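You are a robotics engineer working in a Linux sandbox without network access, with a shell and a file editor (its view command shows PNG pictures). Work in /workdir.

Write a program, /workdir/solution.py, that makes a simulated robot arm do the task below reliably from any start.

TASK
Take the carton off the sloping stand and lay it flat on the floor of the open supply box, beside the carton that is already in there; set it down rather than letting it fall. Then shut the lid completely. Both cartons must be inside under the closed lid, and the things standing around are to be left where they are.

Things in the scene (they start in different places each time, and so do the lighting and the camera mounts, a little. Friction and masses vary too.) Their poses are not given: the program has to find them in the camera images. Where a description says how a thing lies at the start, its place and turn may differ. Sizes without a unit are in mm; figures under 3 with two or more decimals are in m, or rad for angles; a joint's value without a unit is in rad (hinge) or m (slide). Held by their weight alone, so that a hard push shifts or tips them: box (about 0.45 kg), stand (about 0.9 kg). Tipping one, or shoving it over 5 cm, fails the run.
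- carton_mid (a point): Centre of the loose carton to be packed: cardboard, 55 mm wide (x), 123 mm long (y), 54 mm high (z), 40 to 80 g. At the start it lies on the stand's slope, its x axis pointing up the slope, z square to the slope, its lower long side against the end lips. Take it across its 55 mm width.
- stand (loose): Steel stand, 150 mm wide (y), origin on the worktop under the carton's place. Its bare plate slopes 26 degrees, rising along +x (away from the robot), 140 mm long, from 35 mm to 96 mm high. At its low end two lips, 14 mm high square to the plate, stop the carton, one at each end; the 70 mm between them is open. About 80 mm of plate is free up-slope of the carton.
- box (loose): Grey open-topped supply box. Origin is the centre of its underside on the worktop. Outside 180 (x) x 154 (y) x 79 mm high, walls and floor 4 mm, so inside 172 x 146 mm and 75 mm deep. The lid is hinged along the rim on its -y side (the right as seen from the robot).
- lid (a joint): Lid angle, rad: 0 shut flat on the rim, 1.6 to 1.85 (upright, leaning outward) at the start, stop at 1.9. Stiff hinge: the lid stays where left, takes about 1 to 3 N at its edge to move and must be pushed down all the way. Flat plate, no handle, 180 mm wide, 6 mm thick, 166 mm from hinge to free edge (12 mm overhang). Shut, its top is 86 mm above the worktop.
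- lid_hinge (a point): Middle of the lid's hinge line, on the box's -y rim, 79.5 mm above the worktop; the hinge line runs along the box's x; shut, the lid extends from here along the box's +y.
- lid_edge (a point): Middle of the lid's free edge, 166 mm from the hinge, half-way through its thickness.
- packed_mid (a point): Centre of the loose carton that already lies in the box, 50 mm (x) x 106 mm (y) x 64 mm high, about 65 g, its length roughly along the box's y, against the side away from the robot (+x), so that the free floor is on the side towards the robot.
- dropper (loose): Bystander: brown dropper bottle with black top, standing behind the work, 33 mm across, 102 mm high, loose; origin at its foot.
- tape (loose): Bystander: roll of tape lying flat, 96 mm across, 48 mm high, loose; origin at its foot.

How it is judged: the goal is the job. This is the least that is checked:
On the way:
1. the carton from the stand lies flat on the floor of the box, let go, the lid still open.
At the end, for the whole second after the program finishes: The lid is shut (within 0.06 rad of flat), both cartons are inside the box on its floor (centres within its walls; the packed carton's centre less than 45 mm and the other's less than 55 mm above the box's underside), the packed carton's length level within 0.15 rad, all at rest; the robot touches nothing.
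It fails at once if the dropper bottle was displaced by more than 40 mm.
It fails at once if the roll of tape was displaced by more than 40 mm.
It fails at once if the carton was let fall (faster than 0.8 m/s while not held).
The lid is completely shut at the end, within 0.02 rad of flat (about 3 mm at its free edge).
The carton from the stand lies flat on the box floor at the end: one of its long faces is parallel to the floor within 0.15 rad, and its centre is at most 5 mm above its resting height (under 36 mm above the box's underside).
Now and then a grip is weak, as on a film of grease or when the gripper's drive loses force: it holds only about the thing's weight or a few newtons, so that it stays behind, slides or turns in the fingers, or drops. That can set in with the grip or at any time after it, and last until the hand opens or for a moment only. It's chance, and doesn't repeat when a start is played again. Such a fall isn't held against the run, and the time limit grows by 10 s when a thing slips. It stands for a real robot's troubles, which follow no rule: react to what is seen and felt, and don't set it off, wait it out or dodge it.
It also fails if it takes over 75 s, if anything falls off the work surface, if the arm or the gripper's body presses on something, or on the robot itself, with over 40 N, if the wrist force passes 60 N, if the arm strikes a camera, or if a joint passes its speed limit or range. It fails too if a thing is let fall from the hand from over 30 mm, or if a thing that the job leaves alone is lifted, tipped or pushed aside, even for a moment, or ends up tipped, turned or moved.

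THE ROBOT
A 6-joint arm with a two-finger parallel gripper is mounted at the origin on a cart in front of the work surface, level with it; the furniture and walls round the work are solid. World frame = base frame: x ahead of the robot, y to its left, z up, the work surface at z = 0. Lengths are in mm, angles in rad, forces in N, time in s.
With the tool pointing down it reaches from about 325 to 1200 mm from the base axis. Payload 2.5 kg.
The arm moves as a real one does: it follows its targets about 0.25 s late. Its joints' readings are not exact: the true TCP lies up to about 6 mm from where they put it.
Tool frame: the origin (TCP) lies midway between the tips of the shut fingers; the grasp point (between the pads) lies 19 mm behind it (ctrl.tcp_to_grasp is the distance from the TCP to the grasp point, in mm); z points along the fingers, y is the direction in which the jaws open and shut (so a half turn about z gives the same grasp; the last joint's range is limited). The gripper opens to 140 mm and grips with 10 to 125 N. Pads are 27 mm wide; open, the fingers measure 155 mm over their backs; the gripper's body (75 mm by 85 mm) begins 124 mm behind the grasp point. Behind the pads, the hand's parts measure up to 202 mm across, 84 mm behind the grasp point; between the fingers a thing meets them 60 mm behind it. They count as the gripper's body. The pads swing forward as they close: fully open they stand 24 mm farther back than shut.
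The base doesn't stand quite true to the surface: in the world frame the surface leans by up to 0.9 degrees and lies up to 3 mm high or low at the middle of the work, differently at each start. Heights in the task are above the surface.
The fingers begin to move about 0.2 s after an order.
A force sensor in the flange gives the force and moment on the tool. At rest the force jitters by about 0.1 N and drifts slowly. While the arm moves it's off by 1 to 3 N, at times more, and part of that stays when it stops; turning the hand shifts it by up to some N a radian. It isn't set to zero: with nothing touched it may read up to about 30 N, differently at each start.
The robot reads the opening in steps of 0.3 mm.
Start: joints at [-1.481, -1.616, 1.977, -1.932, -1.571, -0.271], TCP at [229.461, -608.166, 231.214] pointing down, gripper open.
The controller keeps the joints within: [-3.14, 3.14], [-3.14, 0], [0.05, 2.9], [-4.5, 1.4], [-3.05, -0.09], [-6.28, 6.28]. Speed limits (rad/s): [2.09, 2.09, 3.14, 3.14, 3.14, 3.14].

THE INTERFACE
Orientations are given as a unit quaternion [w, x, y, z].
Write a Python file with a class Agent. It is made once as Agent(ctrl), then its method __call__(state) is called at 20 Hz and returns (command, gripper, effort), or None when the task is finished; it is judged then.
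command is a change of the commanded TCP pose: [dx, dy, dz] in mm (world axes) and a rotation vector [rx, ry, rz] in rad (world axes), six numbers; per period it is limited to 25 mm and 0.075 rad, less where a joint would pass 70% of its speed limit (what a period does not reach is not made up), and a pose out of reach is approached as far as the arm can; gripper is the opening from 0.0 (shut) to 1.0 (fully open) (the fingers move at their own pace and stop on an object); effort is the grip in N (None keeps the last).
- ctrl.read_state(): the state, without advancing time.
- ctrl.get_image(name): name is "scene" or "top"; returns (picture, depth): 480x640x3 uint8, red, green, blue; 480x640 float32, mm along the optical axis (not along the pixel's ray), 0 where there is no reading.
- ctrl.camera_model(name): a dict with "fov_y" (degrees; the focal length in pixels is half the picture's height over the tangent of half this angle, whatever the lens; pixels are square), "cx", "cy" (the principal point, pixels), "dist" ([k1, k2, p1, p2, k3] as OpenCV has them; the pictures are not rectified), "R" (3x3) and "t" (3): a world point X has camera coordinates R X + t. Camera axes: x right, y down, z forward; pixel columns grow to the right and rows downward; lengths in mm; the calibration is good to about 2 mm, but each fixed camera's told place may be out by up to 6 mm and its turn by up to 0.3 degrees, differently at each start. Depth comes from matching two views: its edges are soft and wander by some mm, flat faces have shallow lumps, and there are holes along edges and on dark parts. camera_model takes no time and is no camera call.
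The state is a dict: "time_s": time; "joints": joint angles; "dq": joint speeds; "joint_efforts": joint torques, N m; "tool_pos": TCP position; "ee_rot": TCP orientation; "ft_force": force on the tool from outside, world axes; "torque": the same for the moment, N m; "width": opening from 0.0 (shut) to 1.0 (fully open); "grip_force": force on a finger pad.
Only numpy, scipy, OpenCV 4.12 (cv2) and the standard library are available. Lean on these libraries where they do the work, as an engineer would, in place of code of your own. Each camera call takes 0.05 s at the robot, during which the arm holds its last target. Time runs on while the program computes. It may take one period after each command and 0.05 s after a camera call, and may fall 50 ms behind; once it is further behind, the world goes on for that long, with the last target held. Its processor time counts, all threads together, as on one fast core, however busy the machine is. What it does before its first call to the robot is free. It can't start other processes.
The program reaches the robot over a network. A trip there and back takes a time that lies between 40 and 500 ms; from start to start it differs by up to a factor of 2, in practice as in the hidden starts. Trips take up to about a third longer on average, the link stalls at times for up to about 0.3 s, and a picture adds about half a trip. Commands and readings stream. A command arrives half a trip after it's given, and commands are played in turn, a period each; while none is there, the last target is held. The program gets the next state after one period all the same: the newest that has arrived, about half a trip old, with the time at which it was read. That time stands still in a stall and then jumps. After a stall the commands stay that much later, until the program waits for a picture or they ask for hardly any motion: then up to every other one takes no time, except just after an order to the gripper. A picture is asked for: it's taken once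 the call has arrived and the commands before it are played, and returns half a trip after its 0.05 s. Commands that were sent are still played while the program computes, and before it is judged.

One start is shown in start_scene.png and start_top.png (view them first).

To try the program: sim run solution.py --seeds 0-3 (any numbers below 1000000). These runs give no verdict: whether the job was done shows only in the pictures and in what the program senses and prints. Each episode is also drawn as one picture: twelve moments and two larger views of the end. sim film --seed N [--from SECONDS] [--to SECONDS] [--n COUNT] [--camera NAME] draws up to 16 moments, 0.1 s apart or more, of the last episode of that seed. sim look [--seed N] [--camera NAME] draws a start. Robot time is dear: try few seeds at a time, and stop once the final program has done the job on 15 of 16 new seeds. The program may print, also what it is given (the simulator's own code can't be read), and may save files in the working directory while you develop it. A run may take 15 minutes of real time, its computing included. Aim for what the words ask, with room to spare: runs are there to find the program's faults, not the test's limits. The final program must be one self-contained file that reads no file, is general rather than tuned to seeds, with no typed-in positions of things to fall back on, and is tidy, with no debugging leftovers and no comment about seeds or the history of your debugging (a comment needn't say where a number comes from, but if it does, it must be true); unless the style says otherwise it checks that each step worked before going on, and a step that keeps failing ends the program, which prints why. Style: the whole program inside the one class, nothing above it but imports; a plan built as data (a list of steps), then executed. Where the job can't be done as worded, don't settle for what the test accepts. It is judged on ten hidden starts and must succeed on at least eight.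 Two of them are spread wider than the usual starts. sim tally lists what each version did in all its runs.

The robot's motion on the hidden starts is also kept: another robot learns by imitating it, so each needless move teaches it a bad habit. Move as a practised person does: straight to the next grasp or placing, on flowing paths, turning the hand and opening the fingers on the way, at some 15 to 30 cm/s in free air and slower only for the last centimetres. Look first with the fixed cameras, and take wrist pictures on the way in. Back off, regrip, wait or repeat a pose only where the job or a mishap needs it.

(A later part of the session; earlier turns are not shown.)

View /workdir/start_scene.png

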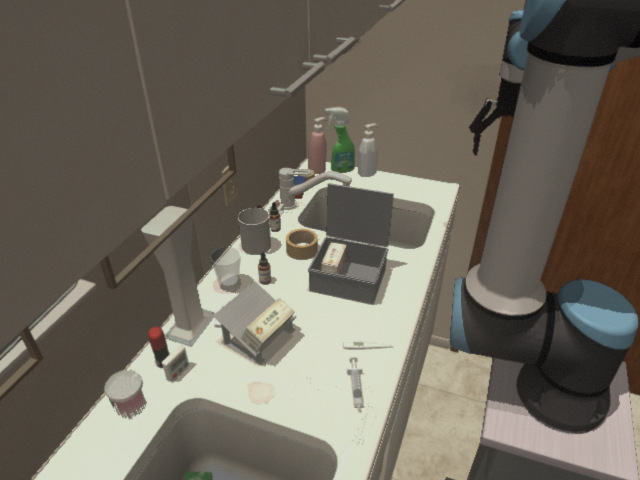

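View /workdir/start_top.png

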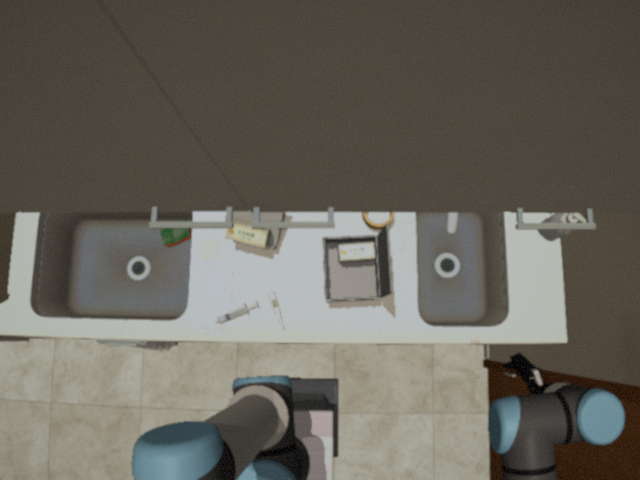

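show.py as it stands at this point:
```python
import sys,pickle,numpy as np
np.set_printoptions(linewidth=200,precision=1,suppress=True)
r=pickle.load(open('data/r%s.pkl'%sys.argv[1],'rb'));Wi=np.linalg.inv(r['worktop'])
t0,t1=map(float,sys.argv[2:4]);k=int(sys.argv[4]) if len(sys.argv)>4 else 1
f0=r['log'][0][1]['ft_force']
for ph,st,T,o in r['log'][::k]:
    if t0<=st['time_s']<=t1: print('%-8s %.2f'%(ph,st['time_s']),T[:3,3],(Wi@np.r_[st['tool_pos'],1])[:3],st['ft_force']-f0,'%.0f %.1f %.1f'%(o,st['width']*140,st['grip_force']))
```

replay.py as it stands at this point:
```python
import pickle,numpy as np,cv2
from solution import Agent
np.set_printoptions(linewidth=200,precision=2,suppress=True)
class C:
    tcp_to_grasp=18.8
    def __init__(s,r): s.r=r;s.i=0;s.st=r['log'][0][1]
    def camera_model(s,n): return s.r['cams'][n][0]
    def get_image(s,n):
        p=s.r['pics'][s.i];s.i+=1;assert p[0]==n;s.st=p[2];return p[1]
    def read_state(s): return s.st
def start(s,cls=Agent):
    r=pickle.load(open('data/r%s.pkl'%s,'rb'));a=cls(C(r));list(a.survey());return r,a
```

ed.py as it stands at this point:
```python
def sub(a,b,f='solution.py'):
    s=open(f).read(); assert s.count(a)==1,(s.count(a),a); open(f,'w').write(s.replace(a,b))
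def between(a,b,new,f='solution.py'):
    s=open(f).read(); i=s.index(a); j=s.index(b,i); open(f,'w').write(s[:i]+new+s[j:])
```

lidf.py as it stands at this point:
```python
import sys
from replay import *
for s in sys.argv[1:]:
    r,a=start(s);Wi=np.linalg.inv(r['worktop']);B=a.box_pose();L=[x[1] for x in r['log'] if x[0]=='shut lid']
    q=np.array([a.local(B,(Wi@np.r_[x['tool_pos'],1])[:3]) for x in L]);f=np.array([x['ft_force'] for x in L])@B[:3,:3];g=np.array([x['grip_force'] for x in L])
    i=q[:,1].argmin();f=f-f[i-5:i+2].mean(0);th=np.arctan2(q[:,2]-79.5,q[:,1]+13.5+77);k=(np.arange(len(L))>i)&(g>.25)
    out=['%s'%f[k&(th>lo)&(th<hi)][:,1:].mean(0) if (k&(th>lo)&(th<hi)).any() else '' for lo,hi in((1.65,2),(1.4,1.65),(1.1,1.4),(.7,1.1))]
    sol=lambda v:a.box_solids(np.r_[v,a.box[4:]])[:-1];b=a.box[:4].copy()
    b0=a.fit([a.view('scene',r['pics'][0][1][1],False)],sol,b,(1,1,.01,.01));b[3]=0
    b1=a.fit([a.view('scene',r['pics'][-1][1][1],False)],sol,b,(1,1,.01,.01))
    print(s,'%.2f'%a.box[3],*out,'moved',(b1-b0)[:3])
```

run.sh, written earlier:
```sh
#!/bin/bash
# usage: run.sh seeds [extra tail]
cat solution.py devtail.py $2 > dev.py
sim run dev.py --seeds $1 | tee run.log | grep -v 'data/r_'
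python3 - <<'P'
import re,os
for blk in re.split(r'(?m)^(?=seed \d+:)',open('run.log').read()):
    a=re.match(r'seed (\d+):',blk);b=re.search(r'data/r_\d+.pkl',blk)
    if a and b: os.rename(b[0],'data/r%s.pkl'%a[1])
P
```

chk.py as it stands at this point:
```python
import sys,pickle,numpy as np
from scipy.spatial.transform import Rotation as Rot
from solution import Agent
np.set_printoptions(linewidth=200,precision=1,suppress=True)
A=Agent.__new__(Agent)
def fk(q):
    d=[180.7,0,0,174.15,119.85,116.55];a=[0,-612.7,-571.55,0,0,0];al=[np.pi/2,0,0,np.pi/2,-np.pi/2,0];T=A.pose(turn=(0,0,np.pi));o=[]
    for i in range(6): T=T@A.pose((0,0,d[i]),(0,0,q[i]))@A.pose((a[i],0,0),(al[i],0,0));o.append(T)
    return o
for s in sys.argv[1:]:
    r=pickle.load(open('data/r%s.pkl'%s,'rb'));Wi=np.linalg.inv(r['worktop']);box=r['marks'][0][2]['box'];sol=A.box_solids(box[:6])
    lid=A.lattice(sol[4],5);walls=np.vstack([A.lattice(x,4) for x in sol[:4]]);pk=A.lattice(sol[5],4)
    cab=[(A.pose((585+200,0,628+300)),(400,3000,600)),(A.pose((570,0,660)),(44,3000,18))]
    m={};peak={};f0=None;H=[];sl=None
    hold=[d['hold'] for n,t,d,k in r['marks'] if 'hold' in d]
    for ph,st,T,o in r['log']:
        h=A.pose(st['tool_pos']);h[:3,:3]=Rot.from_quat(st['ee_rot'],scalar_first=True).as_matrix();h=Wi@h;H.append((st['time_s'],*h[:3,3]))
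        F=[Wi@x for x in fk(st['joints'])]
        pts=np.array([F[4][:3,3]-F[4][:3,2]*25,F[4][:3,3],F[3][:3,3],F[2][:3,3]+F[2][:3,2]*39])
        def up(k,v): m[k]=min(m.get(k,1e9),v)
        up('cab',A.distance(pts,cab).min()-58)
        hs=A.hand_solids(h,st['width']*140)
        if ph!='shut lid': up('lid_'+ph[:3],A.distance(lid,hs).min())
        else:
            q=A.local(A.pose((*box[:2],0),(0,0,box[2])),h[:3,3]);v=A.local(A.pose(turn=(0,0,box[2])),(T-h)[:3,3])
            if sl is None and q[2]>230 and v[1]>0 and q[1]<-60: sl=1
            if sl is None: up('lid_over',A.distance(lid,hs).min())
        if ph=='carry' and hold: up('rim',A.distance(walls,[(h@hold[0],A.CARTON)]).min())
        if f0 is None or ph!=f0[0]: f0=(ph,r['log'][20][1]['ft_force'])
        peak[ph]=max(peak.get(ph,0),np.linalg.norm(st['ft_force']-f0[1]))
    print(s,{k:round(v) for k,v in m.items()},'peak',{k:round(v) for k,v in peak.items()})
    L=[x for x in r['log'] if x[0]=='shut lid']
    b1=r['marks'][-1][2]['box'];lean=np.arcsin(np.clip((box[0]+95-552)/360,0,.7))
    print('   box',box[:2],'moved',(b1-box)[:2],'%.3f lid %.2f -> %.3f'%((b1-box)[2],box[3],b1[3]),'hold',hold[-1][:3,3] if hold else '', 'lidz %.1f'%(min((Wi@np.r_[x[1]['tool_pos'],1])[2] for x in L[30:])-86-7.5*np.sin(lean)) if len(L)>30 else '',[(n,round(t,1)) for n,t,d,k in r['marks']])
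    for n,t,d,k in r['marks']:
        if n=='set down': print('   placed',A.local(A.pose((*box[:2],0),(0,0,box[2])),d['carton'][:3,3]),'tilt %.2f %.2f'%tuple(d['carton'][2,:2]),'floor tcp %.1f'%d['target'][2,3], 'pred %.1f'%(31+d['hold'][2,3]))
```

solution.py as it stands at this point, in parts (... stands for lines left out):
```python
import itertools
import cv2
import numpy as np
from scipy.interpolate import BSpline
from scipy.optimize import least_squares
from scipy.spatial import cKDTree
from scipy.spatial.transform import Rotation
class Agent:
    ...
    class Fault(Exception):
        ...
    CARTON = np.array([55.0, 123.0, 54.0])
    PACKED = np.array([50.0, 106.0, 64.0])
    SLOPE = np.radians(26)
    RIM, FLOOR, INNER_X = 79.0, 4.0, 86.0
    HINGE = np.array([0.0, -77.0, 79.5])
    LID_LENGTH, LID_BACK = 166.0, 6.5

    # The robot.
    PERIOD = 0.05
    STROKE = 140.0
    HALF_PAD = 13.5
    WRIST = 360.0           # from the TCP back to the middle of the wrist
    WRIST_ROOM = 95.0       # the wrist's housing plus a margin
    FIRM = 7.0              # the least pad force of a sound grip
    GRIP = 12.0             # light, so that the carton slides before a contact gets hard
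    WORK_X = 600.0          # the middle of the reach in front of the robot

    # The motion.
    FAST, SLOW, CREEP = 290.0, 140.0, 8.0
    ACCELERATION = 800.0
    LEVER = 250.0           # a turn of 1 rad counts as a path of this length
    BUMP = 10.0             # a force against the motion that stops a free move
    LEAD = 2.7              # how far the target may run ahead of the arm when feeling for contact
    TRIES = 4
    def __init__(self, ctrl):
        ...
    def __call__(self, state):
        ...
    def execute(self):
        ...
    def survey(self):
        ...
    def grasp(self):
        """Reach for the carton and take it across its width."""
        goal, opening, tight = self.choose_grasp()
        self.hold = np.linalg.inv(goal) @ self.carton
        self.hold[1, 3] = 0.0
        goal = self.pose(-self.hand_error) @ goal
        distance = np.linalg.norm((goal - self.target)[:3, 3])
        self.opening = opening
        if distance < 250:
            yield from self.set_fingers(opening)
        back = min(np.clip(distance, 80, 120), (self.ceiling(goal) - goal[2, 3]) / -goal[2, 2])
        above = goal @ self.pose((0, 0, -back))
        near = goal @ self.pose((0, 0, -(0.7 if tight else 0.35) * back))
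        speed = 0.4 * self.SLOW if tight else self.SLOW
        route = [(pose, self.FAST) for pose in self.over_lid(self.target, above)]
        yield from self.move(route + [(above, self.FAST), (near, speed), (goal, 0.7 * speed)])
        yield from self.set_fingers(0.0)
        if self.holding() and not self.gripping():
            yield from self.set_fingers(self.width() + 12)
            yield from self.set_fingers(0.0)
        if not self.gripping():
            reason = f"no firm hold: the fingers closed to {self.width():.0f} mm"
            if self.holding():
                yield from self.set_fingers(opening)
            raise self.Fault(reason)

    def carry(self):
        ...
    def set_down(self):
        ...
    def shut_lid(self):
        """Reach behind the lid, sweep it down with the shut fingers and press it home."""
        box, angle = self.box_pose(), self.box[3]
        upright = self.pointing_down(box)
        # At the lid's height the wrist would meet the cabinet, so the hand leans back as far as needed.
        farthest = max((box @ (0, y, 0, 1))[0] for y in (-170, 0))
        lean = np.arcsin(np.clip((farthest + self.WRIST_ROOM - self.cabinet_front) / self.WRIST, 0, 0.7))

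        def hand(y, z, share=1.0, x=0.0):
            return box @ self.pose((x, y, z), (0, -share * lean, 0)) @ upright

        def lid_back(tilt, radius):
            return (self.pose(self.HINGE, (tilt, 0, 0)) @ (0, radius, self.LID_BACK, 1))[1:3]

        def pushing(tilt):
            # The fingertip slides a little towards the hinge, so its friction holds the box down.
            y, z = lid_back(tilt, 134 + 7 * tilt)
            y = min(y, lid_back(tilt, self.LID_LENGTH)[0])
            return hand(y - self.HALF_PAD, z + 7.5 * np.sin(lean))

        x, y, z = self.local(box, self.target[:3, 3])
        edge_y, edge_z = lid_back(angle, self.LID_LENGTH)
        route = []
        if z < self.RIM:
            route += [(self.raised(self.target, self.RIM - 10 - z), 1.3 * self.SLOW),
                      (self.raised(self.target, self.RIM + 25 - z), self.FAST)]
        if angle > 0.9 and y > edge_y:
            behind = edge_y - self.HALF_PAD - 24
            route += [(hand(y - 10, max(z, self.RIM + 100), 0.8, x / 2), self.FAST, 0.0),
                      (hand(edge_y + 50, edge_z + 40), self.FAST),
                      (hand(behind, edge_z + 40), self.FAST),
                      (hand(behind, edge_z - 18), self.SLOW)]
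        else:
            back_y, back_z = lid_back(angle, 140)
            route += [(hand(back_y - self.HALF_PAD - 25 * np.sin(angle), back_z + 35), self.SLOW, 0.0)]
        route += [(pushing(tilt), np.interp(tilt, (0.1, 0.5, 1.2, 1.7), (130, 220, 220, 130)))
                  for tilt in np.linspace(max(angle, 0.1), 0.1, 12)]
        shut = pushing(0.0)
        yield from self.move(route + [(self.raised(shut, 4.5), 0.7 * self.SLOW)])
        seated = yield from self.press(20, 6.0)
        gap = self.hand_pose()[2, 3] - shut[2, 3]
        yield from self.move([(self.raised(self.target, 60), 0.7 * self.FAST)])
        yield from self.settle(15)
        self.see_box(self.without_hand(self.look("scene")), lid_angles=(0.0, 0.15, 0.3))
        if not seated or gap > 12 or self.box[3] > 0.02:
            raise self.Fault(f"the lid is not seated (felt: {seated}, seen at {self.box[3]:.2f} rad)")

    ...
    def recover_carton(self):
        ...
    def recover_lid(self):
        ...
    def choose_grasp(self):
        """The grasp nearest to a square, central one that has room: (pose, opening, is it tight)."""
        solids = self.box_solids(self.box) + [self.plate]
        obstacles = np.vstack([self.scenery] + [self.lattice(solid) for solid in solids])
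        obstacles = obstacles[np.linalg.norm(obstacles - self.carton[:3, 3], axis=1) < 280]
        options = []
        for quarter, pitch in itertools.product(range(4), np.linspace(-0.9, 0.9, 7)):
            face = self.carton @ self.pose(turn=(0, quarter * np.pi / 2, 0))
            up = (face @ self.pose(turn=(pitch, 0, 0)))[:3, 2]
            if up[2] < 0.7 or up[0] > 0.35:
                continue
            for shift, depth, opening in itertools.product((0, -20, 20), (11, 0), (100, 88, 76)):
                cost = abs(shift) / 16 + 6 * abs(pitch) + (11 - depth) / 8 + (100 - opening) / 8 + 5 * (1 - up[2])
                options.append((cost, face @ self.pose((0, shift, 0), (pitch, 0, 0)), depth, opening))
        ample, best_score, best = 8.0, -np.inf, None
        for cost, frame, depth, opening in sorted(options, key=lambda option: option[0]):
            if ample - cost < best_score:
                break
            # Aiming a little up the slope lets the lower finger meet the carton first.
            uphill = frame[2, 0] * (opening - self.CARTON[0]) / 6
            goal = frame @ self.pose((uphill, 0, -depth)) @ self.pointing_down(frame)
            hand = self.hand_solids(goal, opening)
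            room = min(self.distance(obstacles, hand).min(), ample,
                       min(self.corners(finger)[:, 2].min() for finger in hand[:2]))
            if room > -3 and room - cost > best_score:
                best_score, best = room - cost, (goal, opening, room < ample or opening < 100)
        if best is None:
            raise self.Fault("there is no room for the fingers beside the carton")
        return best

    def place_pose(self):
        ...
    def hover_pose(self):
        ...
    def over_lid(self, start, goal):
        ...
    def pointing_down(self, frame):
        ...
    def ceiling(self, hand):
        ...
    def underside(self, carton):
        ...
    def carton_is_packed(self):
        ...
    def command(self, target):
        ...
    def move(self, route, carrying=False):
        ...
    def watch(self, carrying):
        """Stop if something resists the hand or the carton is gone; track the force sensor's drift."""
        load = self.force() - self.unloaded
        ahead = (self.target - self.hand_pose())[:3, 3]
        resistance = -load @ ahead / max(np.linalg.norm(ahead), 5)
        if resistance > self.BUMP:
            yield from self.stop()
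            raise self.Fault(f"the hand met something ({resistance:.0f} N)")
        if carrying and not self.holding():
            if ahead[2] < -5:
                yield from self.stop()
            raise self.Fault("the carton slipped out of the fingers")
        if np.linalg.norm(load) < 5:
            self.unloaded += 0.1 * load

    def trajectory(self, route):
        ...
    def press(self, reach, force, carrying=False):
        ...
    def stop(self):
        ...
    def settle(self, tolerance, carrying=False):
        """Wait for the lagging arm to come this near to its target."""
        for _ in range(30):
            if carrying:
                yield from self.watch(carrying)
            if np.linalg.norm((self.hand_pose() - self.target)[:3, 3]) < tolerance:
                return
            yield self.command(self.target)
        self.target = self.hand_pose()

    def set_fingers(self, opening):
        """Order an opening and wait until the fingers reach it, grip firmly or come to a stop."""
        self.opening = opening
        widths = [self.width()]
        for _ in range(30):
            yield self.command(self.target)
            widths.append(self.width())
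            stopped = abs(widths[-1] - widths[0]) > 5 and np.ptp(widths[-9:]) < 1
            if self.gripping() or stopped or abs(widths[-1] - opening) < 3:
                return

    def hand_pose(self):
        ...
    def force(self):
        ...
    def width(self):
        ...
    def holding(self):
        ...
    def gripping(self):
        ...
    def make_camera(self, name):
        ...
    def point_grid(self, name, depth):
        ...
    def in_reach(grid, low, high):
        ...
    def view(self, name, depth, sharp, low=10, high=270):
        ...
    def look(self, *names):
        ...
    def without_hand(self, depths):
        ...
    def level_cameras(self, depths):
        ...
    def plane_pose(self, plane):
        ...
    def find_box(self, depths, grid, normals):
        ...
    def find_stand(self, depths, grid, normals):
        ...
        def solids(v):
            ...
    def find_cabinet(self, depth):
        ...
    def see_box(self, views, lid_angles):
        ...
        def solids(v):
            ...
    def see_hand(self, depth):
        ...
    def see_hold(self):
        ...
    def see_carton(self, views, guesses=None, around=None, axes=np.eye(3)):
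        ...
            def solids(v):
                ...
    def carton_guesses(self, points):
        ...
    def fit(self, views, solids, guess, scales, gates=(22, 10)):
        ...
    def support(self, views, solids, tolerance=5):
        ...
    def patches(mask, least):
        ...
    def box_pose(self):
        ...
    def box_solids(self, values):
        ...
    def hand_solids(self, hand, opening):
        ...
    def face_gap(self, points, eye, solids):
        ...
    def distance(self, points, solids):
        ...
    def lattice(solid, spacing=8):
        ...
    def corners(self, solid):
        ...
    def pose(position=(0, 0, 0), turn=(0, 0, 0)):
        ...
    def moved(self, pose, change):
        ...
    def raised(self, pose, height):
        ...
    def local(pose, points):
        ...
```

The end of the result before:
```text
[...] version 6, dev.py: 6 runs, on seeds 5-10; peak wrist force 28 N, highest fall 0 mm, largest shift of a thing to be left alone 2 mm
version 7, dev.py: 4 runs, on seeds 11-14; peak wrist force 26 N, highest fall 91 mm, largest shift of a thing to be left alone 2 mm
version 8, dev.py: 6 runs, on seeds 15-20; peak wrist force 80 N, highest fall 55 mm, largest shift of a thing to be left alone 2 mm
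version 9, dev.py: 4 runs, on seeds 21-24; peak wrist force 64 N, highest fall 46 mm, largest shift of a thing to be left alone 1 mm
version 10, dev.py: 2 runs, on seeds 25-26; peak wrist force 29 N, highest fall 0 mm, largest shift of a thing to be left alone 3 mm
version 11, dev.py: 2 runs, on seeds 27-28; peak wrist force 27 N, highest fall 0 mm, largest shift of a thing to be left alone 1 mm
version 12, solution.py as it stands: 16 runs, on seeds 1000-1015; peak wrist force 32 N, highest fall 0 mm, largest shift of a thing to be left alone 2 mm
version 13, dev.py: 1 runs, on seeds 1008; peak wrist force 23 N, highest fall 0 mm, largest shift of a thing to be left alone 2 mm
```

```bash
cd /workdir; python3 show.py 25 4.3 6.3; python3 show.py 28 4.7 5.5; cat > stand.py <<'E'
import sys
from replay import *
for s in sys.argv[1:]:
    r,a=start(s);P0=a.plate[0];sol=lambda v:[(a.moved(P0,np.r_[v[:2],0,0,0,v[2]]),a.plate[1])]
    L=[x for x in r['log'] if x[0] in('grasp','carry')];i=[k for k,x in enumerate(L) if x[1]['grip_force']>3][0]
    f=np.array([x[1]['ft_force'] for x in L[i:i+8]])-np.mean([x[1]['ft_force'] for x in L[i-6:i-2]],0);f=f@P0[:3,:3]
    print(s,'peak slope/along/normal',f[np.linalg.norm(f,axis=1).argmax()],'first',f[0])
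E
python3 stand.py 1 2 3 4 5 6 7 8 9 10 27 28
```

```text
grasp    4.32 [552.  -54.3  63. ] [551.  -54.3  65. ] [-1.   0.1  0.8] 0 71.4 0.0
grasp    4.37 [552.  -54.3  63. ] [551.6 -54.4  64.7] [ 6.6  1.9 21.6] 0 59.9 0.9
grasp    4.42 [552.  -54.3  63. ] [553.5 -55.1  66.1] [-4.   4.2 25.3] 0 55.3 1.3
grasp    4.47 [552.  -54.3  63. ] [553.6 -55.1  65.8] [-2.9  2.7 22.1] 0 55.3 1.3
grasp    4.52 [552.  -54.3  63. ] [553.7 -55.1  65.7] [-5.2  3.9 26.7] 0 55.3 1.3
grasp    4.57 [552.  -54.3  63. ] [553.7 -55.1  65.5] [-4.1  2.7 25.6] 0 55.3 1.4
grasp    4.62 [552.  -54.3  63. ] [553.8 -55.2  65.5] [-3.4  2.3 25.1] 0 55.3 1.4
grasp    4.67 [552.  -54.3  63. ] [553.8 -55.2  65.4] [-6.3  3.3 27.9] 0 55.3 1.4
grasp    4.72 [552.  -54.3  63. ] [553.8 -55.2  65.4] [-4.5  2.9 25.9] 0 55.3 1.4
grasp    4.77 [552.  -54.3  63. ] [553.8 -55.2  65.3] [-3.5  2.9 24.8] 0 55.3 1.3
grasp    4.82 [552.  -54.3  63. ] [553.9 -55.2  65.3] [-5.8  3.3 26.9] 100 55.3 1.4
grasp    4.87 [552.  -54.3  63. ] [553.9 -55.2  65.3] [-6.6  3.8 27.7] 100 55.3 13.7
grasp    4.92 [552.  -54.3  63. ] [553.9 -55.2  65.3] [-6.8  3.7 28. ] 100 55.3 13.7
grasp    4.97 [552.  -54.3  63. ] [553.9 -55.2  65.3] [-7.1  3.9 28.1] 100 55.3 13.7
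grasp    5.02 [552.  -54.3  63. ] [553.8 -55.2  65.2] [-2.2  2.4 23. ] 100 55.3 13.4
grasp    5.07 [552.  -54.3  63. ] [553.9 -55.2  65.3] [-3.8  2.9 24.8] 100 55.3 13.5
grasp    5.12 [552.  -54.3  63. ] [553.5 -55.1  64.9] [-1.9 -0.4 -0.3] 100 59.3 0.0
grasp    5.17 [552.  -54.3  63. ] [552.4 -54.5  63.6] [-1.4  0.5  0.7] 100 71.4 0.0
grasp    5.22 [552.  -54.3  63. ] [552.  -54.4  63.1] [-1.1  0.7  0.5] 100 83.8 0.0
grasp    5.27 [552.  -54.3  63. ] [552.  -54.3  63. ] [-1.   0.9  0.8] 100 96.5 0.0
grasp    5.32 [552.  -54.3  63. ] [552.  -54.3  63. ] [-0.4  0.5  0.6] 0 99.9 0.0
grasp    5.37 [552.  -54.3  63. ] [552.  -54.3  63. ] [-0.8  0.5  0.4] 0 99.9 0.0
grasp    5.42 [552.  -54.3  63. ] [551.9 -54.3  63. ] [-0.5  0.5  0.3] 0 99.9 0.0
grasp    5.47 [552.  -54.3  63. ] [552.  -54.3  63. ] [-0.6  0.4  0.5] 0 99.9 0.0
grasp    5.52 [552.  -54.3  63. ] [551.9 -54.3  63. ] [-0.6  0.6  0.6] 0 99.9 0.0
grasp    5.57 [552.  -54.3  63. ] [551.9 -54.3  63. ] [-0.4  0.5  0.7] 0 99.9 0.0
grasp    5.62 [552.  -54.3  63. ] [552.  -54.3  63. ] [-0.6  0.8  0.2] 0 95.9 0.0
grasp    5.67 [552.  -54.3  63. ] [552.  -54.3  63. ] [-0.3  0.5  0.1] 0 83.8 0.0
grasp    5.72 [552.  -54.3  63. ] [552.  -54.3  63. ] [-0.7  0.4  0.5] 0 71.4 0.0
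carry    5.77 [552.  -54.3  64. ] [552.1 -54.3  63.2] [ 8.3  2.4 21.6] 0 59.6 9.8
carry    5.82 [552.  -54.3  66.9] [553.5 -54.9  64.7] [ 0.8  2.3 14. ] 0 55.3 12.4
carry    5.87 [552.  -54.3  71.7] [553.5 -54.9  64.7] [ 2.6  2.1 13.9] 0 55.3 12.4
carry    5.92 [552.  -54.3  78.5] [553.5 -54.9  64.7] [ 3.3  1.6 12.8] 0 55.3 12.3
carry    5.97 [552.  -54.3  86.6] [553.4 -54.9  64.8] [4.3 0.8 8.8] 0 55.3 12.0
carry    6.02 [552.  -54.3  95.5] [553.  -54.8  64.9] [2.3 0.4 2. ] 0 55.3 11.9
carry    6.07 [552.  -54.3 104.9] [552.4 -54.6  65.6] [ 0.3  0.8 -1.7] 0 55.3 12.1
carry    6.12 [551.9 -54.7 112.9] [552.  -54.4  67.4] [-1.5  1.  -1.8] 0 55.3 12.1
carry    6.17 [551.8 -57.3 119.8] [551.8 -54.3  70.8] [-0.7  0.3 -1.1] 0 55.3 12.1
carry    6.22 [551.7 -62.7 126.2] [551.9 -54.3  75.5] [-0.3  0.6 -1. ] 0 55.3 12.1
carry    6.27 [551.4 -70.8 131.7] [552.  -54.4  81.4] [-1.   0.5 -1.1] 0 55.3 12.1
grasp    4.72 [549.8 145.4  64.1] [546.9 145.7  70.2] [-1.7 -0.  -0.2] 0 99.9 0.0
grasp    4.78 [549.8 145.4  64.1] [547.8 145.6  68.4] [-0.8 -0.3 -0.6] 0 95.9 0.0
grasp    4.83 [549.8 145.4  64.1] [548.4 145.5  67. ] [-0.9 -0.  -0.1] 0 83.8 0.0
grasp    4.88 [549.8 145.4  64.1] [548.8 145.5  66.1] [-1.4  0.5  0. ] 0 71.4 0.0
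grasp    4.92 [549.8 145.4  64.1] [549.1 145.5  65.6] [-2.   0.3 -0.3] 0 61.1 0.0
carry    4.97 [549.8 145.4  65.1] [549.4 145.5  65.3] [-6.9  0.6 11. ] 0 55.0 12.8
carry    5.02 [549.8 145.4  68. ] [549.9 145.4  65.3] [-6.8 -0.6 12.1] 0 55.0 12.8
carry    5.08 [549.8 145.4  72.9] [550.2 145.4  65.2] [-7.1 -0.4 13.7] 0 55.0 13.0
carry    5.12 [549.8 145.4  79.7] [550.4 145.4  65.3] [-7.5 -0.3 14.4] 0 55.0 13.0
carry    5.17 [549.8 145.4  87.9] [550.4 145.4  65.3] [-3.7 -0.2  9.4] 0 55.0 12.5
carry    5.22 [549.8 145.4  96.8] [550.  145.4  65.4] [ 0.2 -0.4 -0.5] 0 55.0 12.1
carry    5.28 [549.8 145.4 105.6] [549.8 145.4  66.3] [-0.9  0.1 -0.7] 0 55.0 12.3
carry    5.33 [549.7 145.1 112.5] [549.6 145.4  68.5] [-1.7  0.1 -0.8] 0 55.0 12.3
carry    5.38 [549.3 142.3 118.6] [549.6 145.4  71.9] [-1.3 -0.4 -1.1] 0 55.0 12.3
carry    5.42 [548.3 136.5 124.3] [549.7 145.4  75.8] [-1.7  0.1 -1.1] 0 55.0 12.3
carry    5.47 [547.  128.  129.2] [549.9 145.4  82.6] [-0.4 -0.7 -0.6] 0 55.0 12.3
1 peak slope/along/normal [ 1.86  1.31 16.88] first [ 1.4  -0.25  7.34]
2 peak slope/along/normal [ 1.13 -0.93 15.76] first [-1.68 -0.06 14.81]
3 peak slope/along/normal [ 1.04  0.54 16.94] first [ 0.03  0.27 12.91]
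4 peak slope/along/normal [ 1.64 -0.56 16.43] first [ 2.   -0.62  6.57]
5 peak slope/along/normal [ 2.76 -0.88 15.89] first [ 1.21  0.3  10.56]
6 peak slope/along/normal [ 2.06  0.22 14.88] first [2.26 0.99 5.81]
7 peak slope/along/normal [ 1.26 -1.53 15.72] first [ 0.15 -1.03 11.44]
8 peak slope/along/normal [ 1.98  0.71 17.56] first [-0.56 -0.31  8.18]
9 peak slope/along/normal [ 0.96 -0.33 16.2 ] first [ 1.07 -0.2   7.53]
10 peak slope/along/normal [ 1.26 -0.55 15.46] first [ 0.95 -1.1  10.3 ]
27 peak slope/along/normal [ 1.1   0.28 12.75] first [0.08 0.46 8.84]
28 peak slope/along/normal [ 0.83 -1.06 15.9 ] first [-0.24 -0.1  12.62]
```

```bash
cd /workdir; python3 - <<'E'
from ed import *
between("        def hand(y, z, share","        x, y, z = self.local(box",'''        def hand(y, z, share=1.0, x=0.0):
            return box @ self.pose((x, y, z), (0, -share * lean, 0)) @ upright

        def lid_back(tilt):
            return self.pose(self.HINGE, (tilt, 0, 0)) @ self.pose((0, self.LID_LENGTH, self.LID_BACK))

        def pushing(tilt):
            # A level push would slide the box. So the fingers roll forward over the lid's edge and
            # slip a little towards the hinge: both turn the push downwards and pin the box.
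            roll = np.clip(1.88 - tilt, 0, 0.45)
            overlap = np.interp(tilt, (0, 1.1, 1.85), (35, 30, 19))
            slant = min(tilt, np.pi / 2 - roll)
            corner = lid_back(tilt)[:3, 3] - overlap * np.array([0, np.cos(slant), np.sin(slant)])
            tip = self.pose((0, -self.HALF_PAD, self.HALF_TIP * np.sin(lean)), (0, -lean, 0))
            return box @ self.pose(corner, (-roll, 0, 0)) @ tip @ upright

''')
between("        edge_y, edge_z = lid_back","        route = []","        _, edge_y, edge_z = lid_back(angle)[:3, 3]\n")
between("            behind = edge_y","        shut = pushing",'''            behind = edge_y - self.HALF_PAD - 24
            route += [(hand(y - 10, max(z, self.RIM + 100), 0.8, x / 2), self.FAST, 0.0),
                      (hand(edge_y + 50, edge_z + 40), self.FAST),
                      (hand(behind, edge_z + 40), self.FAST),
                      (self.moved(pushing(angle), np.r_[-24 * box[:3, 1], 0, 0, 0]), self.SLOW)]
        else:
            clear = -25 * np.sin(angle) * box[:3, 1] + (0, 0, 35)
            route += [(self.moved(pushing(angle), np.r_[clear, 0, 0, 0]), self.SLOW, 0.0)]
        route += [(pushing(tilt), np.interp(tilt, (0.1, 0.5, 1.4, 1.8), (130, 220, 220, 130)))
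                  for tilt in np.linspace(max(angle, 0.1), 0.1, 14)]
''')
sub("    HALF_PAD = 13.5\n","    HALF_PAD = 13.5\n    HALF_TIP = 7.5          # half the thickness of the shut fingertips\n")
sub("""        for _ in range(30):
            yield self.command(self.target)
            widths""","""        for period in range(30):
            # The hand eases back while closing, or it would press the carton into its support.
            ease = 0.7 if opening == 0 and period < 10 else 0.0
            yield self.command(self.target @ self.pose((0, 0, -ease)))
            widths""")
sub("max(np.linalg.norm(ahead), 5)","max(np.linalg.norm(ahead), 10)")
sub("(11, 0), (100, 88, 76)","(13, 2), (106, 90, 76)")
sub("(11 - depth) / 8 + (100 - opening) / 8","(13 - depth) / 8 + (106 - opening) / 10")
sub("opening < 100)","opening < 106)")
sub("(opening - self.CARTON[0]) / 6","(opening - self.CARTON[0]) / 4.5")
sub("""            raise self.Fault(reason)
""","""            raise self.Fault(reason)
""")
E
sed -i 's/-86-7.5\*np.sin(lean)/-86-5.87-6.75*np.sin(lean)/' chk.py; ./run.sh 1008,10,25,1015 || true
```

```text
seed 1008: stopped at 12.89 s: the force at the wrist passed 60 N (12.89 s, 0.21 s of it while the program computed)
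  peaks (forces smoothed over 0.04 s; joint_speed as a share of its limit): {'wrist_N': 60.27, 'joint_speed': 0.38}
seed 10: ran (17.57 s, 0.27 s of it while the program computed)
  peaks (forces smoothed over 0.04 s; joint_speed as a share of its limit): {'wrist_N': 20.63, 'joint_speed': 0.39}
  printed:
    16.1 s: carton packed, lid shut (seen at -0.004 rad).
seed 25: ran (16.91 s, 0.23 s of it while the program computed)
  peaks (forces smoothed over 0.04 s; joint_speed as a share of its limit): {'wrist_N': 20.05, 'joint_speed': 0.31}
  printed:
    15.4 s: carton packed, lid shut (seen at -0.000 rad).
seed 1015: ran (19.53 s, 0.22 s of it while the program computed)
  peaks (forces smoothed over 0.04 s; joint_speed as a share of its limit): {'wrist_N': 32.79, 'joint_speed': 0.37}
  printed:
    17.9 s: carton packed, lid shut (seen at -0.005 rad).
seed 10 drawn, picture: /workdir/pics/film_69_10.png
seed 25 drawn, picture: /workdir/pics/film_69_25.png
seed 1008 drawn, picture: /workdir/pics/film_69_1008.png
seed 1015 drawn, picture: /workdir/pics/film_69_1015.png
4 run
```

```bash
cd /workdir; sim film --seed 1008 --from 11.6 --to 12.9 --n 12; python3 lidf.py 10 25 1015; python3 stand.py 10 25 1015; python3 chk.py 10 25 1015; python3 show.py 10 11.4 14;python3 show.py 1015 12.2 15.2; sim tally | tail -1
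```

```text
picture: /workdir/pics/part_2_1008.png
10 1.83 [-1.65  2.36] [-1.1  2.3] [-0.77  1.38] [0.22 1.69] moved [-0.5  -0.79  0.  ]
25 1.73 [-1.41  2.46] [-0.72  3.28] [0.76 2.5 ] [1.33 1.95] moved [4.89 0.28 0.02]
1015 1.78 [-1.31  3.34] [0.69 3.35] [1.17 2.62] [1.75 2.47] moved [ 2.7  -0.38  0.03]
10 peak slope/along/normal [-1.09  0.95 -0.75] first [-0.56  0.16  0.06]
25 peak slope/along/normal [2.46 0.45 0.69] first [2.46 0.45 0.69]
1015 peak slope/along/normal [ 2.67 -0.04 -0.42] first [ 2.21 -0.73  0.15]
10 {'cab': 41, 'lid_sur': 212, 'lid_gra': 55, 'lid_car': 76, 'rim': 22, 'lid_set': 58, 'lid_over': 28} peak {'survey': 1, 'grasp': 3, 'carry': 4, 'set down': 24, 'shut lid': 17}
   box [ 483.1 -239.1] moved [0. 0.] 0.000 lid 1.83 -> -0.004 hold [  2.6  -5.2 -10.4] lidz -3.0 [('survey', 0.4), ('grasp', 4.7), ('carry', 7.0), ('set down', 9.4), ('shut lid', 16.1)]
   placed [-29.9   0.1  31.6] tilt -0.01 0.03 floor tcp 23.2 pred 20.6
25 {'cab': 55, 'lid_sur': 247, 'lid_gra': 81, 'lid_car': 71, 'rim': 23, 'lid_set': 46, 'lid_over': 23} peak {'survey': 1, 'grasp': 3, 'carry': 3, 'set down': 21, 'shut lid': 16}
   box [ 569.8 -276.9] moved [0. 0.] 0.000 lid 1.73 -> -0.000 hold [ -2.4   4.8 -11.6] lidz -5.2 [('survey', 0.4), ('grasp', 4.4), ('carry', 6.4), ('set down', 8.7), ('shut lid', 15.4)]
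   placed [-23.4   0.9  33.4] tilt 0.07 0.04 floor tcp 23.7 pred 19.4
1015 {'cab': 49, 'lid_sur': 277, 'lid_gra': 68, 'lid_car': 79, 'rim': 22, 'lid_set': 54, 'lid_over': 26} peak {'survey': 0, 'grasp': 3, 'carry': 3, 'set down': 37, 'shut lid': 18}
   box [ 544.6 -201.6] moved [0. 0.] 0.000 lid 1.78 -> -0.005 hold [ 2.1  4.8 -9.1] lidz -4.8 [('survey', 0.5), ('grasp', 5.4), ('carry', 8.2), ('set down', 10.9), ('shut lid', 17.9)]
   placed [-29.4   2.   32.2] tilt 0.05 0.03 floor tcp 24.7 pred 21.9
shut lid 11.43 [ 506.1 -369.9  222.9] [ 510.4 -393.2  241. ] [ 0.1 -0.9 -0.2] 0 0.0 0.0
shut lid 11.47 [ 505.5 -366.4  223.9] [ 510.2 -392.6  235.5] [ 0.2 -0.4 -0.8] 0 0.0 0.0
shut lid 11.53 [ 504.9 -362.9  224.8] [ 509.8 -390.7  231.3] [ 0.2 -0.9 -0.8] 0 0.0 0.0
shut lid 11.57 [ 504.2 -359.2  225.6] [ 509.3 -387.8  228.3] [ 0.6 -0.5 -0.5] 0 0.0 0.0
shut lid 11.62 [ 503.6 -355.4  226.4] [ 508.7 -384.4  226.4] [ 0.4 -0.9  0.1] 0 0.0 0.0
shut lid 11.68 [ 502.9 -351.5  227.1] [ 508.1 -380.7  225.2] [-0.1 -0.7 -0.6] 0 0.0 0.0
shut lid 11.72 [ 502.1 -347.4  227.7] [ 507.5 -377.1  224.8] [ 0.1 -3.3  2.9] 0 0.0 1.4
shut lid 11.78 [ 501.4 -343.1  228.2] [ 507.  -373.5  224.9] [ 1.  -2.2  2.8] 0 0.0 1.3
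shut lid 11.83 [ 500.6 -338.7  228.5] [ 506.3 -369.2  225.2] [ 0.  -2.6  3.1] 0 0.0 1.3
shut lid 11.88 [ 499.8 -334.1  228.8] [ 505.8 -366.   225.4] [ 0.5 -2.8  3.1] 0 0.0 1.3
shut lid 11.93 [ 499.  -329.3  228.9] [ 505.2 -362.2  225.8] [ 0.7 -2.6  1.8] 0 0.0 1.3
shut lid 11.98 [ 498.  -323.6  228.7] [ 504.4 -357.7  226.3] [ 1.5 -2.2  2.3] 0 0.0 1.2
shut lid 12.03 [ 496.9 -317.3  227.9] [ 503.8 -354.4  226.7] [ 1.2 -2.9  2.7] 0 0.0 1.2
shut lid 12.07 [ 495.8 -311.2  226.5] [ 503.2 -350.3  227.1] [ 0.9 -1.4  2.2] 0 0.0 1.2
shut lid 12.12 [ 494.6 -304.2  224.6] [ 502.5 -346.1  227.4] [ 0.8 -2.7  2.4] 0 0.0 1.2
shut lid 12.18 [ 493.  -295.5  221.6] [ 501.8 -341.7  227.7] [ 0.9 -2.3  3.3] 0 0.0 1.2
shut lid 12.22 [ 491.3 -285.6  217.5] [ 501.  -336.9  227.7] [ 1.1 -3.3  3.1] 0 0.0 1.2
shut lid 12.28 [ 489.5 -275.8  212.9] [ 500.  -330.8  227.5] [ 1.  -2.4  1.9] 0 0.0 1.1
shut lid 12.33 [ 487.9 -266.3  207.7] [ 499.  -325.1  227.1] [ 1.2 -1.9  2.4] 0 0.0 1.1
shut lid 12.38 [ 486.3 -257.1  202. ] [ 497.9 -318.9  226.2] [ 0.6 -1.4  2.9] 0 0.0 1.0
shut lid 12.43 [ 484.7 -248.3  195.6] [ 496.7 -312.   224.9] [ 0.2 -2.   3.1] 0 0.0 1.0
shut lid 12.47 [ 483.3 -240.1  188.5] [ 495.6 -305.8  223.3] [-0.6 -0.9  2.1] 0 0.0 0.9
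shut lid 12.53 [ 481.9 -232.4  180.8] [ 494.  -296.3  220.1] [ 0.1 -2.1  1.5] 0 0.0 0.8
shut lid 12.57 [ 480.7 -225.4  172.4] [ 492.8 -289.2  217.3] [-0.5 -1.6  2. ] 0 0.0 0.7
shut lid 12.62 [ 479.6 -219.1  163.5] [ 491.3 -280.6  213.3] [ 0.4 -1.4  1.8] 0 0.0 0.7
shut lid 12.68 [ 478.6 -213.6  154.2] [ 489.8 -271.9  208.7] [ 1.1 -1.7  1.4] 0 0.0 0.8
shut lid 12.72 [ 477.8 -209.1  145. ] [ 488.4 -263.3  203.4] [ 0.6 -1.2  1.8] 0 -0.0 0.8
shut lid 12.78 [ 477.2 -205.5  136.2] [ 486.9 -255.   197.4] [ 0.9 -0.3  1.5] 0 -0.0 0.8
shut lid 12.82 [ 476.7 -202.9  127.9] [ 485.6 -247.   190.7] [ 0.4 -0.2  2.6] 0 -0.0 0.7
shut lid 12.88 [ 476.4 -200.9  120.1] [ 484.3 -239.5  183.3] [ 0.5 -0.9  1.5] 0 -0.0 0.7
shut lid 12.93 [ 476.1 -199.4  112.8] [ 483.1 -232.5  175.5] [ 1.  -0.7  2.5] 0 -0.0 0.7
shut lid 12.98 [ 475.9 -198.4  106.3] [ 481.8 -225.2  165.9] [ 1.2 -0.4  1.3] 0 -0.0 0.7
shut lid 13.03 [ 475.8 -197.8  101.4] [ 481.  -220.6  158.8] [0.5 0.7 1.7] 0 -0.0 0.6
shut lid 13.07 [ 475.8 -197.5   98.4] [ 480.1 -215.8  150.4] [1.  1.6 1.1] 0 -0.0 0.6
shut lid 13.12 [ 475.8 -197.4   97.4] [ 479.3 -211.8  142.1] [0.2 1.  1. ] 0 -0.0 0.6
shut lid 13.18 [ 475.8 -197.4   97.4] [ 478.7 -208.4  134.1] [-0.2  1.5  0.9] 0 -0.0 0.6
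shut lid 13.22 [ 475.8 -197.4   97.4] [ 478.1 -205.7  126.5] [1.  0.8 0.7] 0 -0.0 0.5
shut lid 13.28 [ 475.8 -197.4   97.4] [ 477.5 -203.2  118.6] [ 1.5 -0.3 -0.3] 0 -0.0 0.5
shut lid 13.32 [ 475.8 -197.4   97.4] [ 477.2 -201.8  113.9] [ 1.2 -1.1 -0.5] 0 -0.0 0.4
shut lid 13.38 [ 475.8 -197.4   97.4] [ 476.8 -200.5  109.2] [ 0.6 -0.4  0. ] 0 -0.0 0.4
shut lid 13.43 [ 475.8 -197.4   97.4] [ 476.5 -199.6  105.8] [ 0.5 -1.2 -0.1] 0 -0.0 0.4
shut lid 13.48 [ 475.8 -197.4   97.4] [ 476.2 -198.9  102.9] [ 1.2 -1.3  0.5] 0 -0.0 0.4
shut lid 13.53 [ 475.8 -197.4   97.4] [ 476.1 -198.5  101.5] [ 0.8 -0.5  0.6] 0 -0.0 0.4
shut lid 13.58 [ 475.8 -197.4   97.4] [ 476.  -198.1  100.1] [ 0.5 -1.6  0.4] 0 -0.0 0.4
shut lid 13.63 [ 475.8 -197.4   97. ] [ 476.  -197.9   99.4] [ 0.3 -1.2  0.5] 0 -0.0 0.4
shut lid 13.68 [ 475.8 -197.4   96.6] [ 475.9 -197.8   98.8] [ 0.2 -1.1  0.4] 0 -0.0 0.4
shut lid 13.73 [ 475.8 -197.4   96.2] [ 475.9 -197.7   98.4] [ 0.5 -1.1  0.3] 0 -0.0 0.4
shut lid 13.78 [ 475.8 -197.4   95.8] [ 475.9 -197.6   98.1] [ 0.6 -1.3  0.5] 0 -0.0 0.4
shut lid 13.82 [ 475.8 -197.4   95.4] [ 475.9 -197.6   97.9] [ 0.4 -1.4  0.7] 0 -0.0 0.4
shut lid 13.88 [ 475.8 -197.4   95. ] [ 475.9 -197.5   97.6] [ 0.6 -1.2  0.9] 0 -0.0 0.4
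shut lid 13.93 [ 475.8 -197.4   94.7] [ 475.9 -197.5   97.4] [ 0.8 -1.5  0.9] 0 -0.0 0.4
shut lid 13.97 [ 475.8 -197.4   94.4] [ 475.9 -197.5   97.1] [ 0.7 -1.2  0.8] 0 -0.0 0.4
shut lid 12.21 [ 555.3 -310.8  280.5] [ 538.2 -231.1  206.4] [-0.3 -0.7  0.1] 0 0.0 0.0
shut lid 12.26 [ 556.6 -324.7  279.9] [ 540.6 -237.5  218.2] [-0.7  0.2  1.1] 0 0.0 0.0
shut lid 12.31 [ 557.8 -336.5  277.5] [ 542.9 -244.8  229.7] [ 0.  -0.1  0. ] 0 0.0 0.0
shut lid 12.36 [ 558.7 -345.6  273.4] [ 545.3 -253.1  240.4] [-1.2 -0.3  1.2] 0 0.0 0.0
shut lid 12.41 [ 559.3 -351.8  267.8] [ 547.6 -262.5  250. ] [-0.7  0.   1.9] 0 0.0 0.0
shut lid 12.46 [ 559.7 -355.6  260.6] [ 549.7 -272.9  258.2] [-1.1  0.3  1.3] 0 0.0 0.0
shut lid 12.51 [ 559.8 -357.   251.4] [ 551.7 -284.2  264.6] [-0.   0.4  1.9] 0 0.0 0.0
shut lid 12.56 [ 559.8 -356.8  242.4] [ 553.5 -295.9  269. ] [ 0.2 -0.8  1.2] 0 0.0 0.0
shut lid 12.61 [ 559.7 -355.6  234.4] [ 555.1 -307.5  271.5] [-1.1 -1.5  1.1] 0 0.0 0.0
shut lid 12.66 [ 559.4 -353.1  228.4] [ 556.3 -318.3  272. ] [-0.1 -2.1  1.5] 0 0.0 0.0
shut lid 12.71 [ 559.1 -349.5  225. ] [ 557.3 -327.9  270.6] [-0.7 -1.6  2. ] 0 0.0 0.0
shut lid 12.76 [ 558.6 -344.6  224.3] [ 558.2 -335.9  267.4] [-1.8 -2.4  1.6] 0 0.0 0.0
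shut lid 12.81 [ 558.  -338.3  224.5] [ 558.8 -342.   262.6] [-0.4 -2.7  1.5] 0 0.0 0.0
shut lid 12.86 [ 557.4 -332.7  225. ] [ 559.1 -346.4  256.6] [ 0.  -2.1  1.2] 0 0.0 0.0
shut lid 12.91 [ 557.  -328.1  225.7] [ 559.4 -349.   250.2] [-0.9 -1.7  1. ] 0 0.0 0.0
shut lid 12.96 [ 556.6 -324.2  226.4] [ 559.4 -350.1  244. ] [ 0.1 -2.  -0.1] 0 0.0 0.0
shut lid 13.00 [ 556.2 -320.5  227.2] [ 559.3 -349.9  239.4] [ 0.3 -2.  -0.9] 0 0.0 0.0
shut lid 13.06 [ 555.8 -316.5  227.9] [ 559.  -347.9  234.5] [-0.5 -1.1  0.7] 0 0.0 0.0
shut lid 13.11 [ 555.5 -312.5  228.6] [ 558.7 -345.1  231.5] [ 0.1 -1.5 -0.5] 0 0.0 0.0
shut lid 13.16 [ 555.  -308.2  229.1] [ 558.4 -341.7  229.5] [-0.8 -1.9  0.3] 0 0.0 0.0
shut lid 13.21 [ 554.6 -303.8  229.5] [ 558.1 -337.8  228.3] [-1.  -0.7  0.8] 0 0.0 0.0
shut lid 13.26 [ 554.1 -298.9  229.8] [ 557.8 -334.   227.7] [-1.3 -3.5  4.4] 0 0.0 1.4
shut lid 13.30 [ 553.6 -293.5  229.8] [ 557.6 -331.   227.7] [-0.4 -4.1  3.9] 0 0.0 1.3
shut lid 13.36 [ 553.  -287.4  229.5] [ 557.2 -326.4  227.8] [ 0.7 -3.8  4.7] 0 0.0 1.3
shut lid 13.41 [ 552.3 -280.2  228.7] [ 556.9 -322.4  227.9] [-0.  -3.7  5.4] 0 0.0 1.3
shut lid 13.46 [ 551.6 -273.   227.3] [ 556.5 -318.3  228.1] [-1.3 -3.6  3.7] 0 0.0 1.3
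shut lid 13.51 [ 550.9 -265.8  225.3] [ 556.2 -314.   228.3] [-1.1 -2.   3.8] 0 0.0 1.2
shut lid 13.56 [ 550.1 -257.2  222.3] [ 555.8 -309.5  228.4] [-0.9 -3.1  3.7] 0 0.0 1.2
shut lid 13.61 [ 549.1 -247.3  218.2] [ 555.4 -304.8  228.5] [-0.7 -3.4  4.4] 0 0.0 1.2
shut lid 13.66 [ 548.1 -237.5  213.5] [ 555.  -299.6  228.4] [-0.8 -2.8  3.8] 0 0.0 1.2
shut lid 13.71 [ 547.2 -227.9  208.4] [ 554.5 -293.8  228. ] [-0.2 -1.6  4.2] 0 0.0 1.1
shut lid 13.76 [ 546.3 -218.7  202.6] [ 553.9 -287.5  227.4] [-1.1 -0.6  4.8] 0 0.0 1.1
shut lid 13.81 [ 545.4 -209.9  196.2] [ 553.2 -280.7  226.5] [-0.7 -0.6  4. ] 0 0.0 1.0
shut lid 13.86 [ 544.6 -201.7  189.1] [ 552.6 -273.4  225. ] [-0.1 -1.3  4.5] 0 0.0 0.9
shut lid 13.91 [ 543.9 -194.   181.4] [ 551.8 -265.5  222.8] [ 0.4 -2.1  3.3] 0 0.0 0.9
shut lid 13.96 [ 543.2 -187.   173. ] [ 551.  -257.1  219.9] [ 0.2 -2.2  3.9] 0 0.0 0.8
shut lid 14.01 [ 542.6 -180.7  164.2] [ 550.2 -248.4  216.4] [ 0.4 -0.1  3.8] 0 0.0 0.7
shut lid 14.06 [ 542.1 -175.2  154.9] [ 549.4 -239.6  212.2] [0.1 0.3 2.9] 0 0.0 0.8
shut lid 14.11 [ 541.6 -170.7  145.7] [ 548.6 -230.8  207.4] [-0.1 -0.   3.8] 0 -0.0 0.8
shut lid 14.16 [ 541.3 -167.2  137. ] [ 547.8 -222.3  201.8] [-1.1 -0.5  4. ] 0 -0.0 0.8
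shut lid 14.21 [ 541.  -164.5  128.7] [ 547.  -214.   195.6] [ 0.1 -0.3  3.3] 0 -0.0 0.7
shut lid 14.26 [ 540.8 -162.5  121. ] [ 546.3 -206.1  188.7] [ 0.3 -0.2  3.6] 0 -0.0 0.7
shut lid 14.31 [ 540.7 -161.1  113.8] [ 545.6 -198.8  181.3] [-1.5 -0.2  3.4] 0 -0.0 0.7
shut lid 14.36 [ 540.6 -160.   107.2] [ 545.  -192.   173.3] [-0.4 -0.4  2.6] 0 -0.0 0.7
shut lid 14.41 [ 540.5 -159.4  102.4] [ 544.4 -185.9  165.1] [-1.1 -0.4  3.2] 0 -0.0 0.6
shut lid 14.46 [ 540.5 -159.1   99.4] [ 543.8 -180.6  156.6] [-1.7  0.   3.3] 0 -0.0 0.6
shut lid 14.50 [ 540.5 -159.    98.4] [ 543.4 -176.7  149.7] [-1.6 -0.2  2.5] 0 -0.0 0.6
shut lid 14.56 [ 540.5 -159.    98.4] [ 542.9 -172.2  140.1] [-1.   0.4  2.5] 0 -0.0 0.6
shut lid 14.61 [ 540.5 -159.    98.4] [ 542.5 -169.   132.3] [0.3 1.  3. ] 0 -0.0 0.5
shut lid 14.66 [ 540.5 -159.    98.4] [ 542.1 -166.5  125. ] [0.4 1.1 2.5] 0 -0.0 0.5
shut lid 14.71 [ 540.5 -159.    98.4] [ 541.8 -164.5  118.5] [ 1.2 -0.   2. ] 0 -0.0 0.5
shut lid 14.76 [ 540.5 -159.    98.4] [ 541.5 -162.9  113.1] [ 0.6 -0.4  1. ] 0 -0.0 0.4
shut lid 14.81 [ 540.5 -159.    98.4] [ 541.3 -161.8  109. ] [ 1.2 -0.8  0.6] 0 -0.0 0.4
shut lid 14.86 [ 540.5 -159.    98.4] [ 541.  -161.   105.8] [-0.2 -0.5  1.3] 0 -0.0 0.4
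shut lid 14.91 [ 540.5 -159.    98.4] [ 540.9 -160.4  103.6] [-0.3 -0.7  1.1] 0 -0.0 0.4
shut lid 14.96 [ 540.5 -159.    98.4] [ 540.7 -160.   102. ] [-0.3 -0.7  1.5] 0 -0.0 0.4
shut lid 15.01 [ 540.5 -159.    98.3] [ 540.7 -159.7  101. ] [-0.5 -0.5  1.7] 0 -0.0 0.4
shut lid 15.06 [ 540.5 -159.    97.9] [ 540.7 -159.5  100.2] [-0.2 -0.7  2.3] 0 -0.0 0.4
shut lid 15.10 [ 540.5 -159.    97.5] [ 540.6 -159.4   99.8] [-0.  -1.4  1.6] 0 -0.0 0.4
shut lid 15.16 [ 540.5 -159.    97.1] [ 540.6 -159.3   99.3] [-0.2 -1.8  1.8] 0 -0.0 0.4
The program as it stands hasn't run.
```

View /workdir/pics/part_2_1008.png

```bash
cd /workdir; sim tally | tail -3; python3 show.py 1015 10 10.9
```

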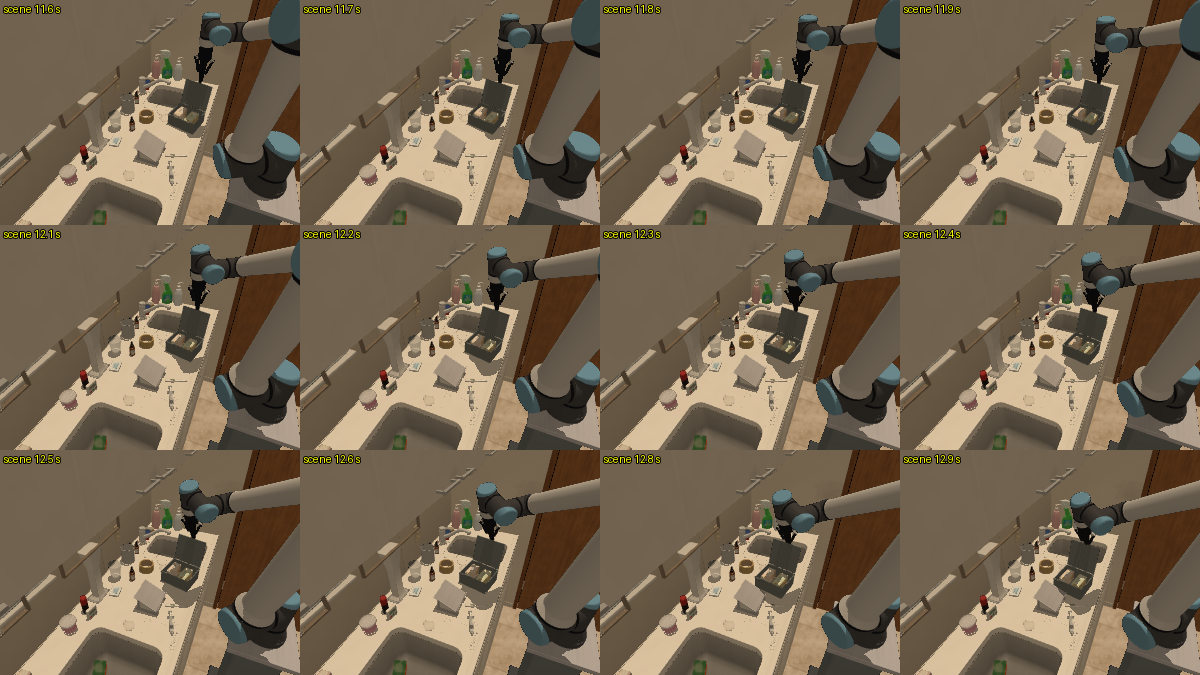

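```text
version 13, dev.py: 1 runs, on seeds 1008; peak wrist force 23 N, highest fall 0 mm, largest shift of a thing to be left alone 2 mm
version 14, dev.py: 4 runs, on seeds 10,25,1008,1015; peak wrist force 60 N, highest fall 0 mm, largest shift of a thing to be left alone 0 mm
The program as it stands hasn't run.
set down 10.03 [ 517.4 -202.1   23. ] [ 517.4 -202.1   25.7] [-0.2 -0.8 -1. ] 0 55.0 13.2
set down 10.07 [ 517.4 -202.1   22.6] [ 517.4 -202.1   25.3] [-0.  -0.7 -0.9] 0 55.0 13.2
set down 10.12 [ 517.4 -202.1   22.3] [ 517.3 -202.1   25. ] [ 0.1 -0.8 -0.6] 0 55.0 13.2
set down 10.18 [ 517.4 -202.1   24.7] [ 517.4 -202.1   24.7] [-5.1  3.7 15.1] 0 55.0 14.5
set down 10.22 [ 517.4 -202.1   24.7] [ 517.6 -202.2   24.7] [-7.   5.1 19.5] 66 55.0 14.8
set down 10.28 [ 517.4 -202.1   24.7] [ 517.8 -202.4   24.6] [-6.8  3.7 23.2] 66 55.0 15.2
set down 10.32 [ 517.4 -202.1   24.7] [ 518.  -202.6   24.5] [-10.3   7.   32.2] 66 55.0 16.0
set down 10.38 [ 517.4 -202.1   24.7] [ 518.1 -202.7   24.5] [-10.5   6.3  35.1] 66 55.0 16.2
set down 10.43 [ 517.4 -202.1   24.7] [ 518.1 -202.7   24.5] [-6.7  3.7 24.8] 66 55.0 15.3
set down 10.47 [ 517.4 -202.1   24.7] [ 518.1 -202.7   24.6] [-1.3 -0.3 12.3] 66 55.0 14.3
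set down 10.53 [ 517.4 -202.1   24.7] [ 518.1 -202.7   24.6] [ 1.5 -2.3  4.7] 66 55.0 13.6
set down 10.57 [ 517.4 -202.1   24.7] [ 517.9 -202.5   24.6] [-0.4 -1.   0.6] 66 59.0 0.0
shut lid 10.62 [ 517.4 -202.1   26.2] [ 517.5 -202.2   24.4] [-0.3 -0.6  0.1] 66 65.7 0.0
```

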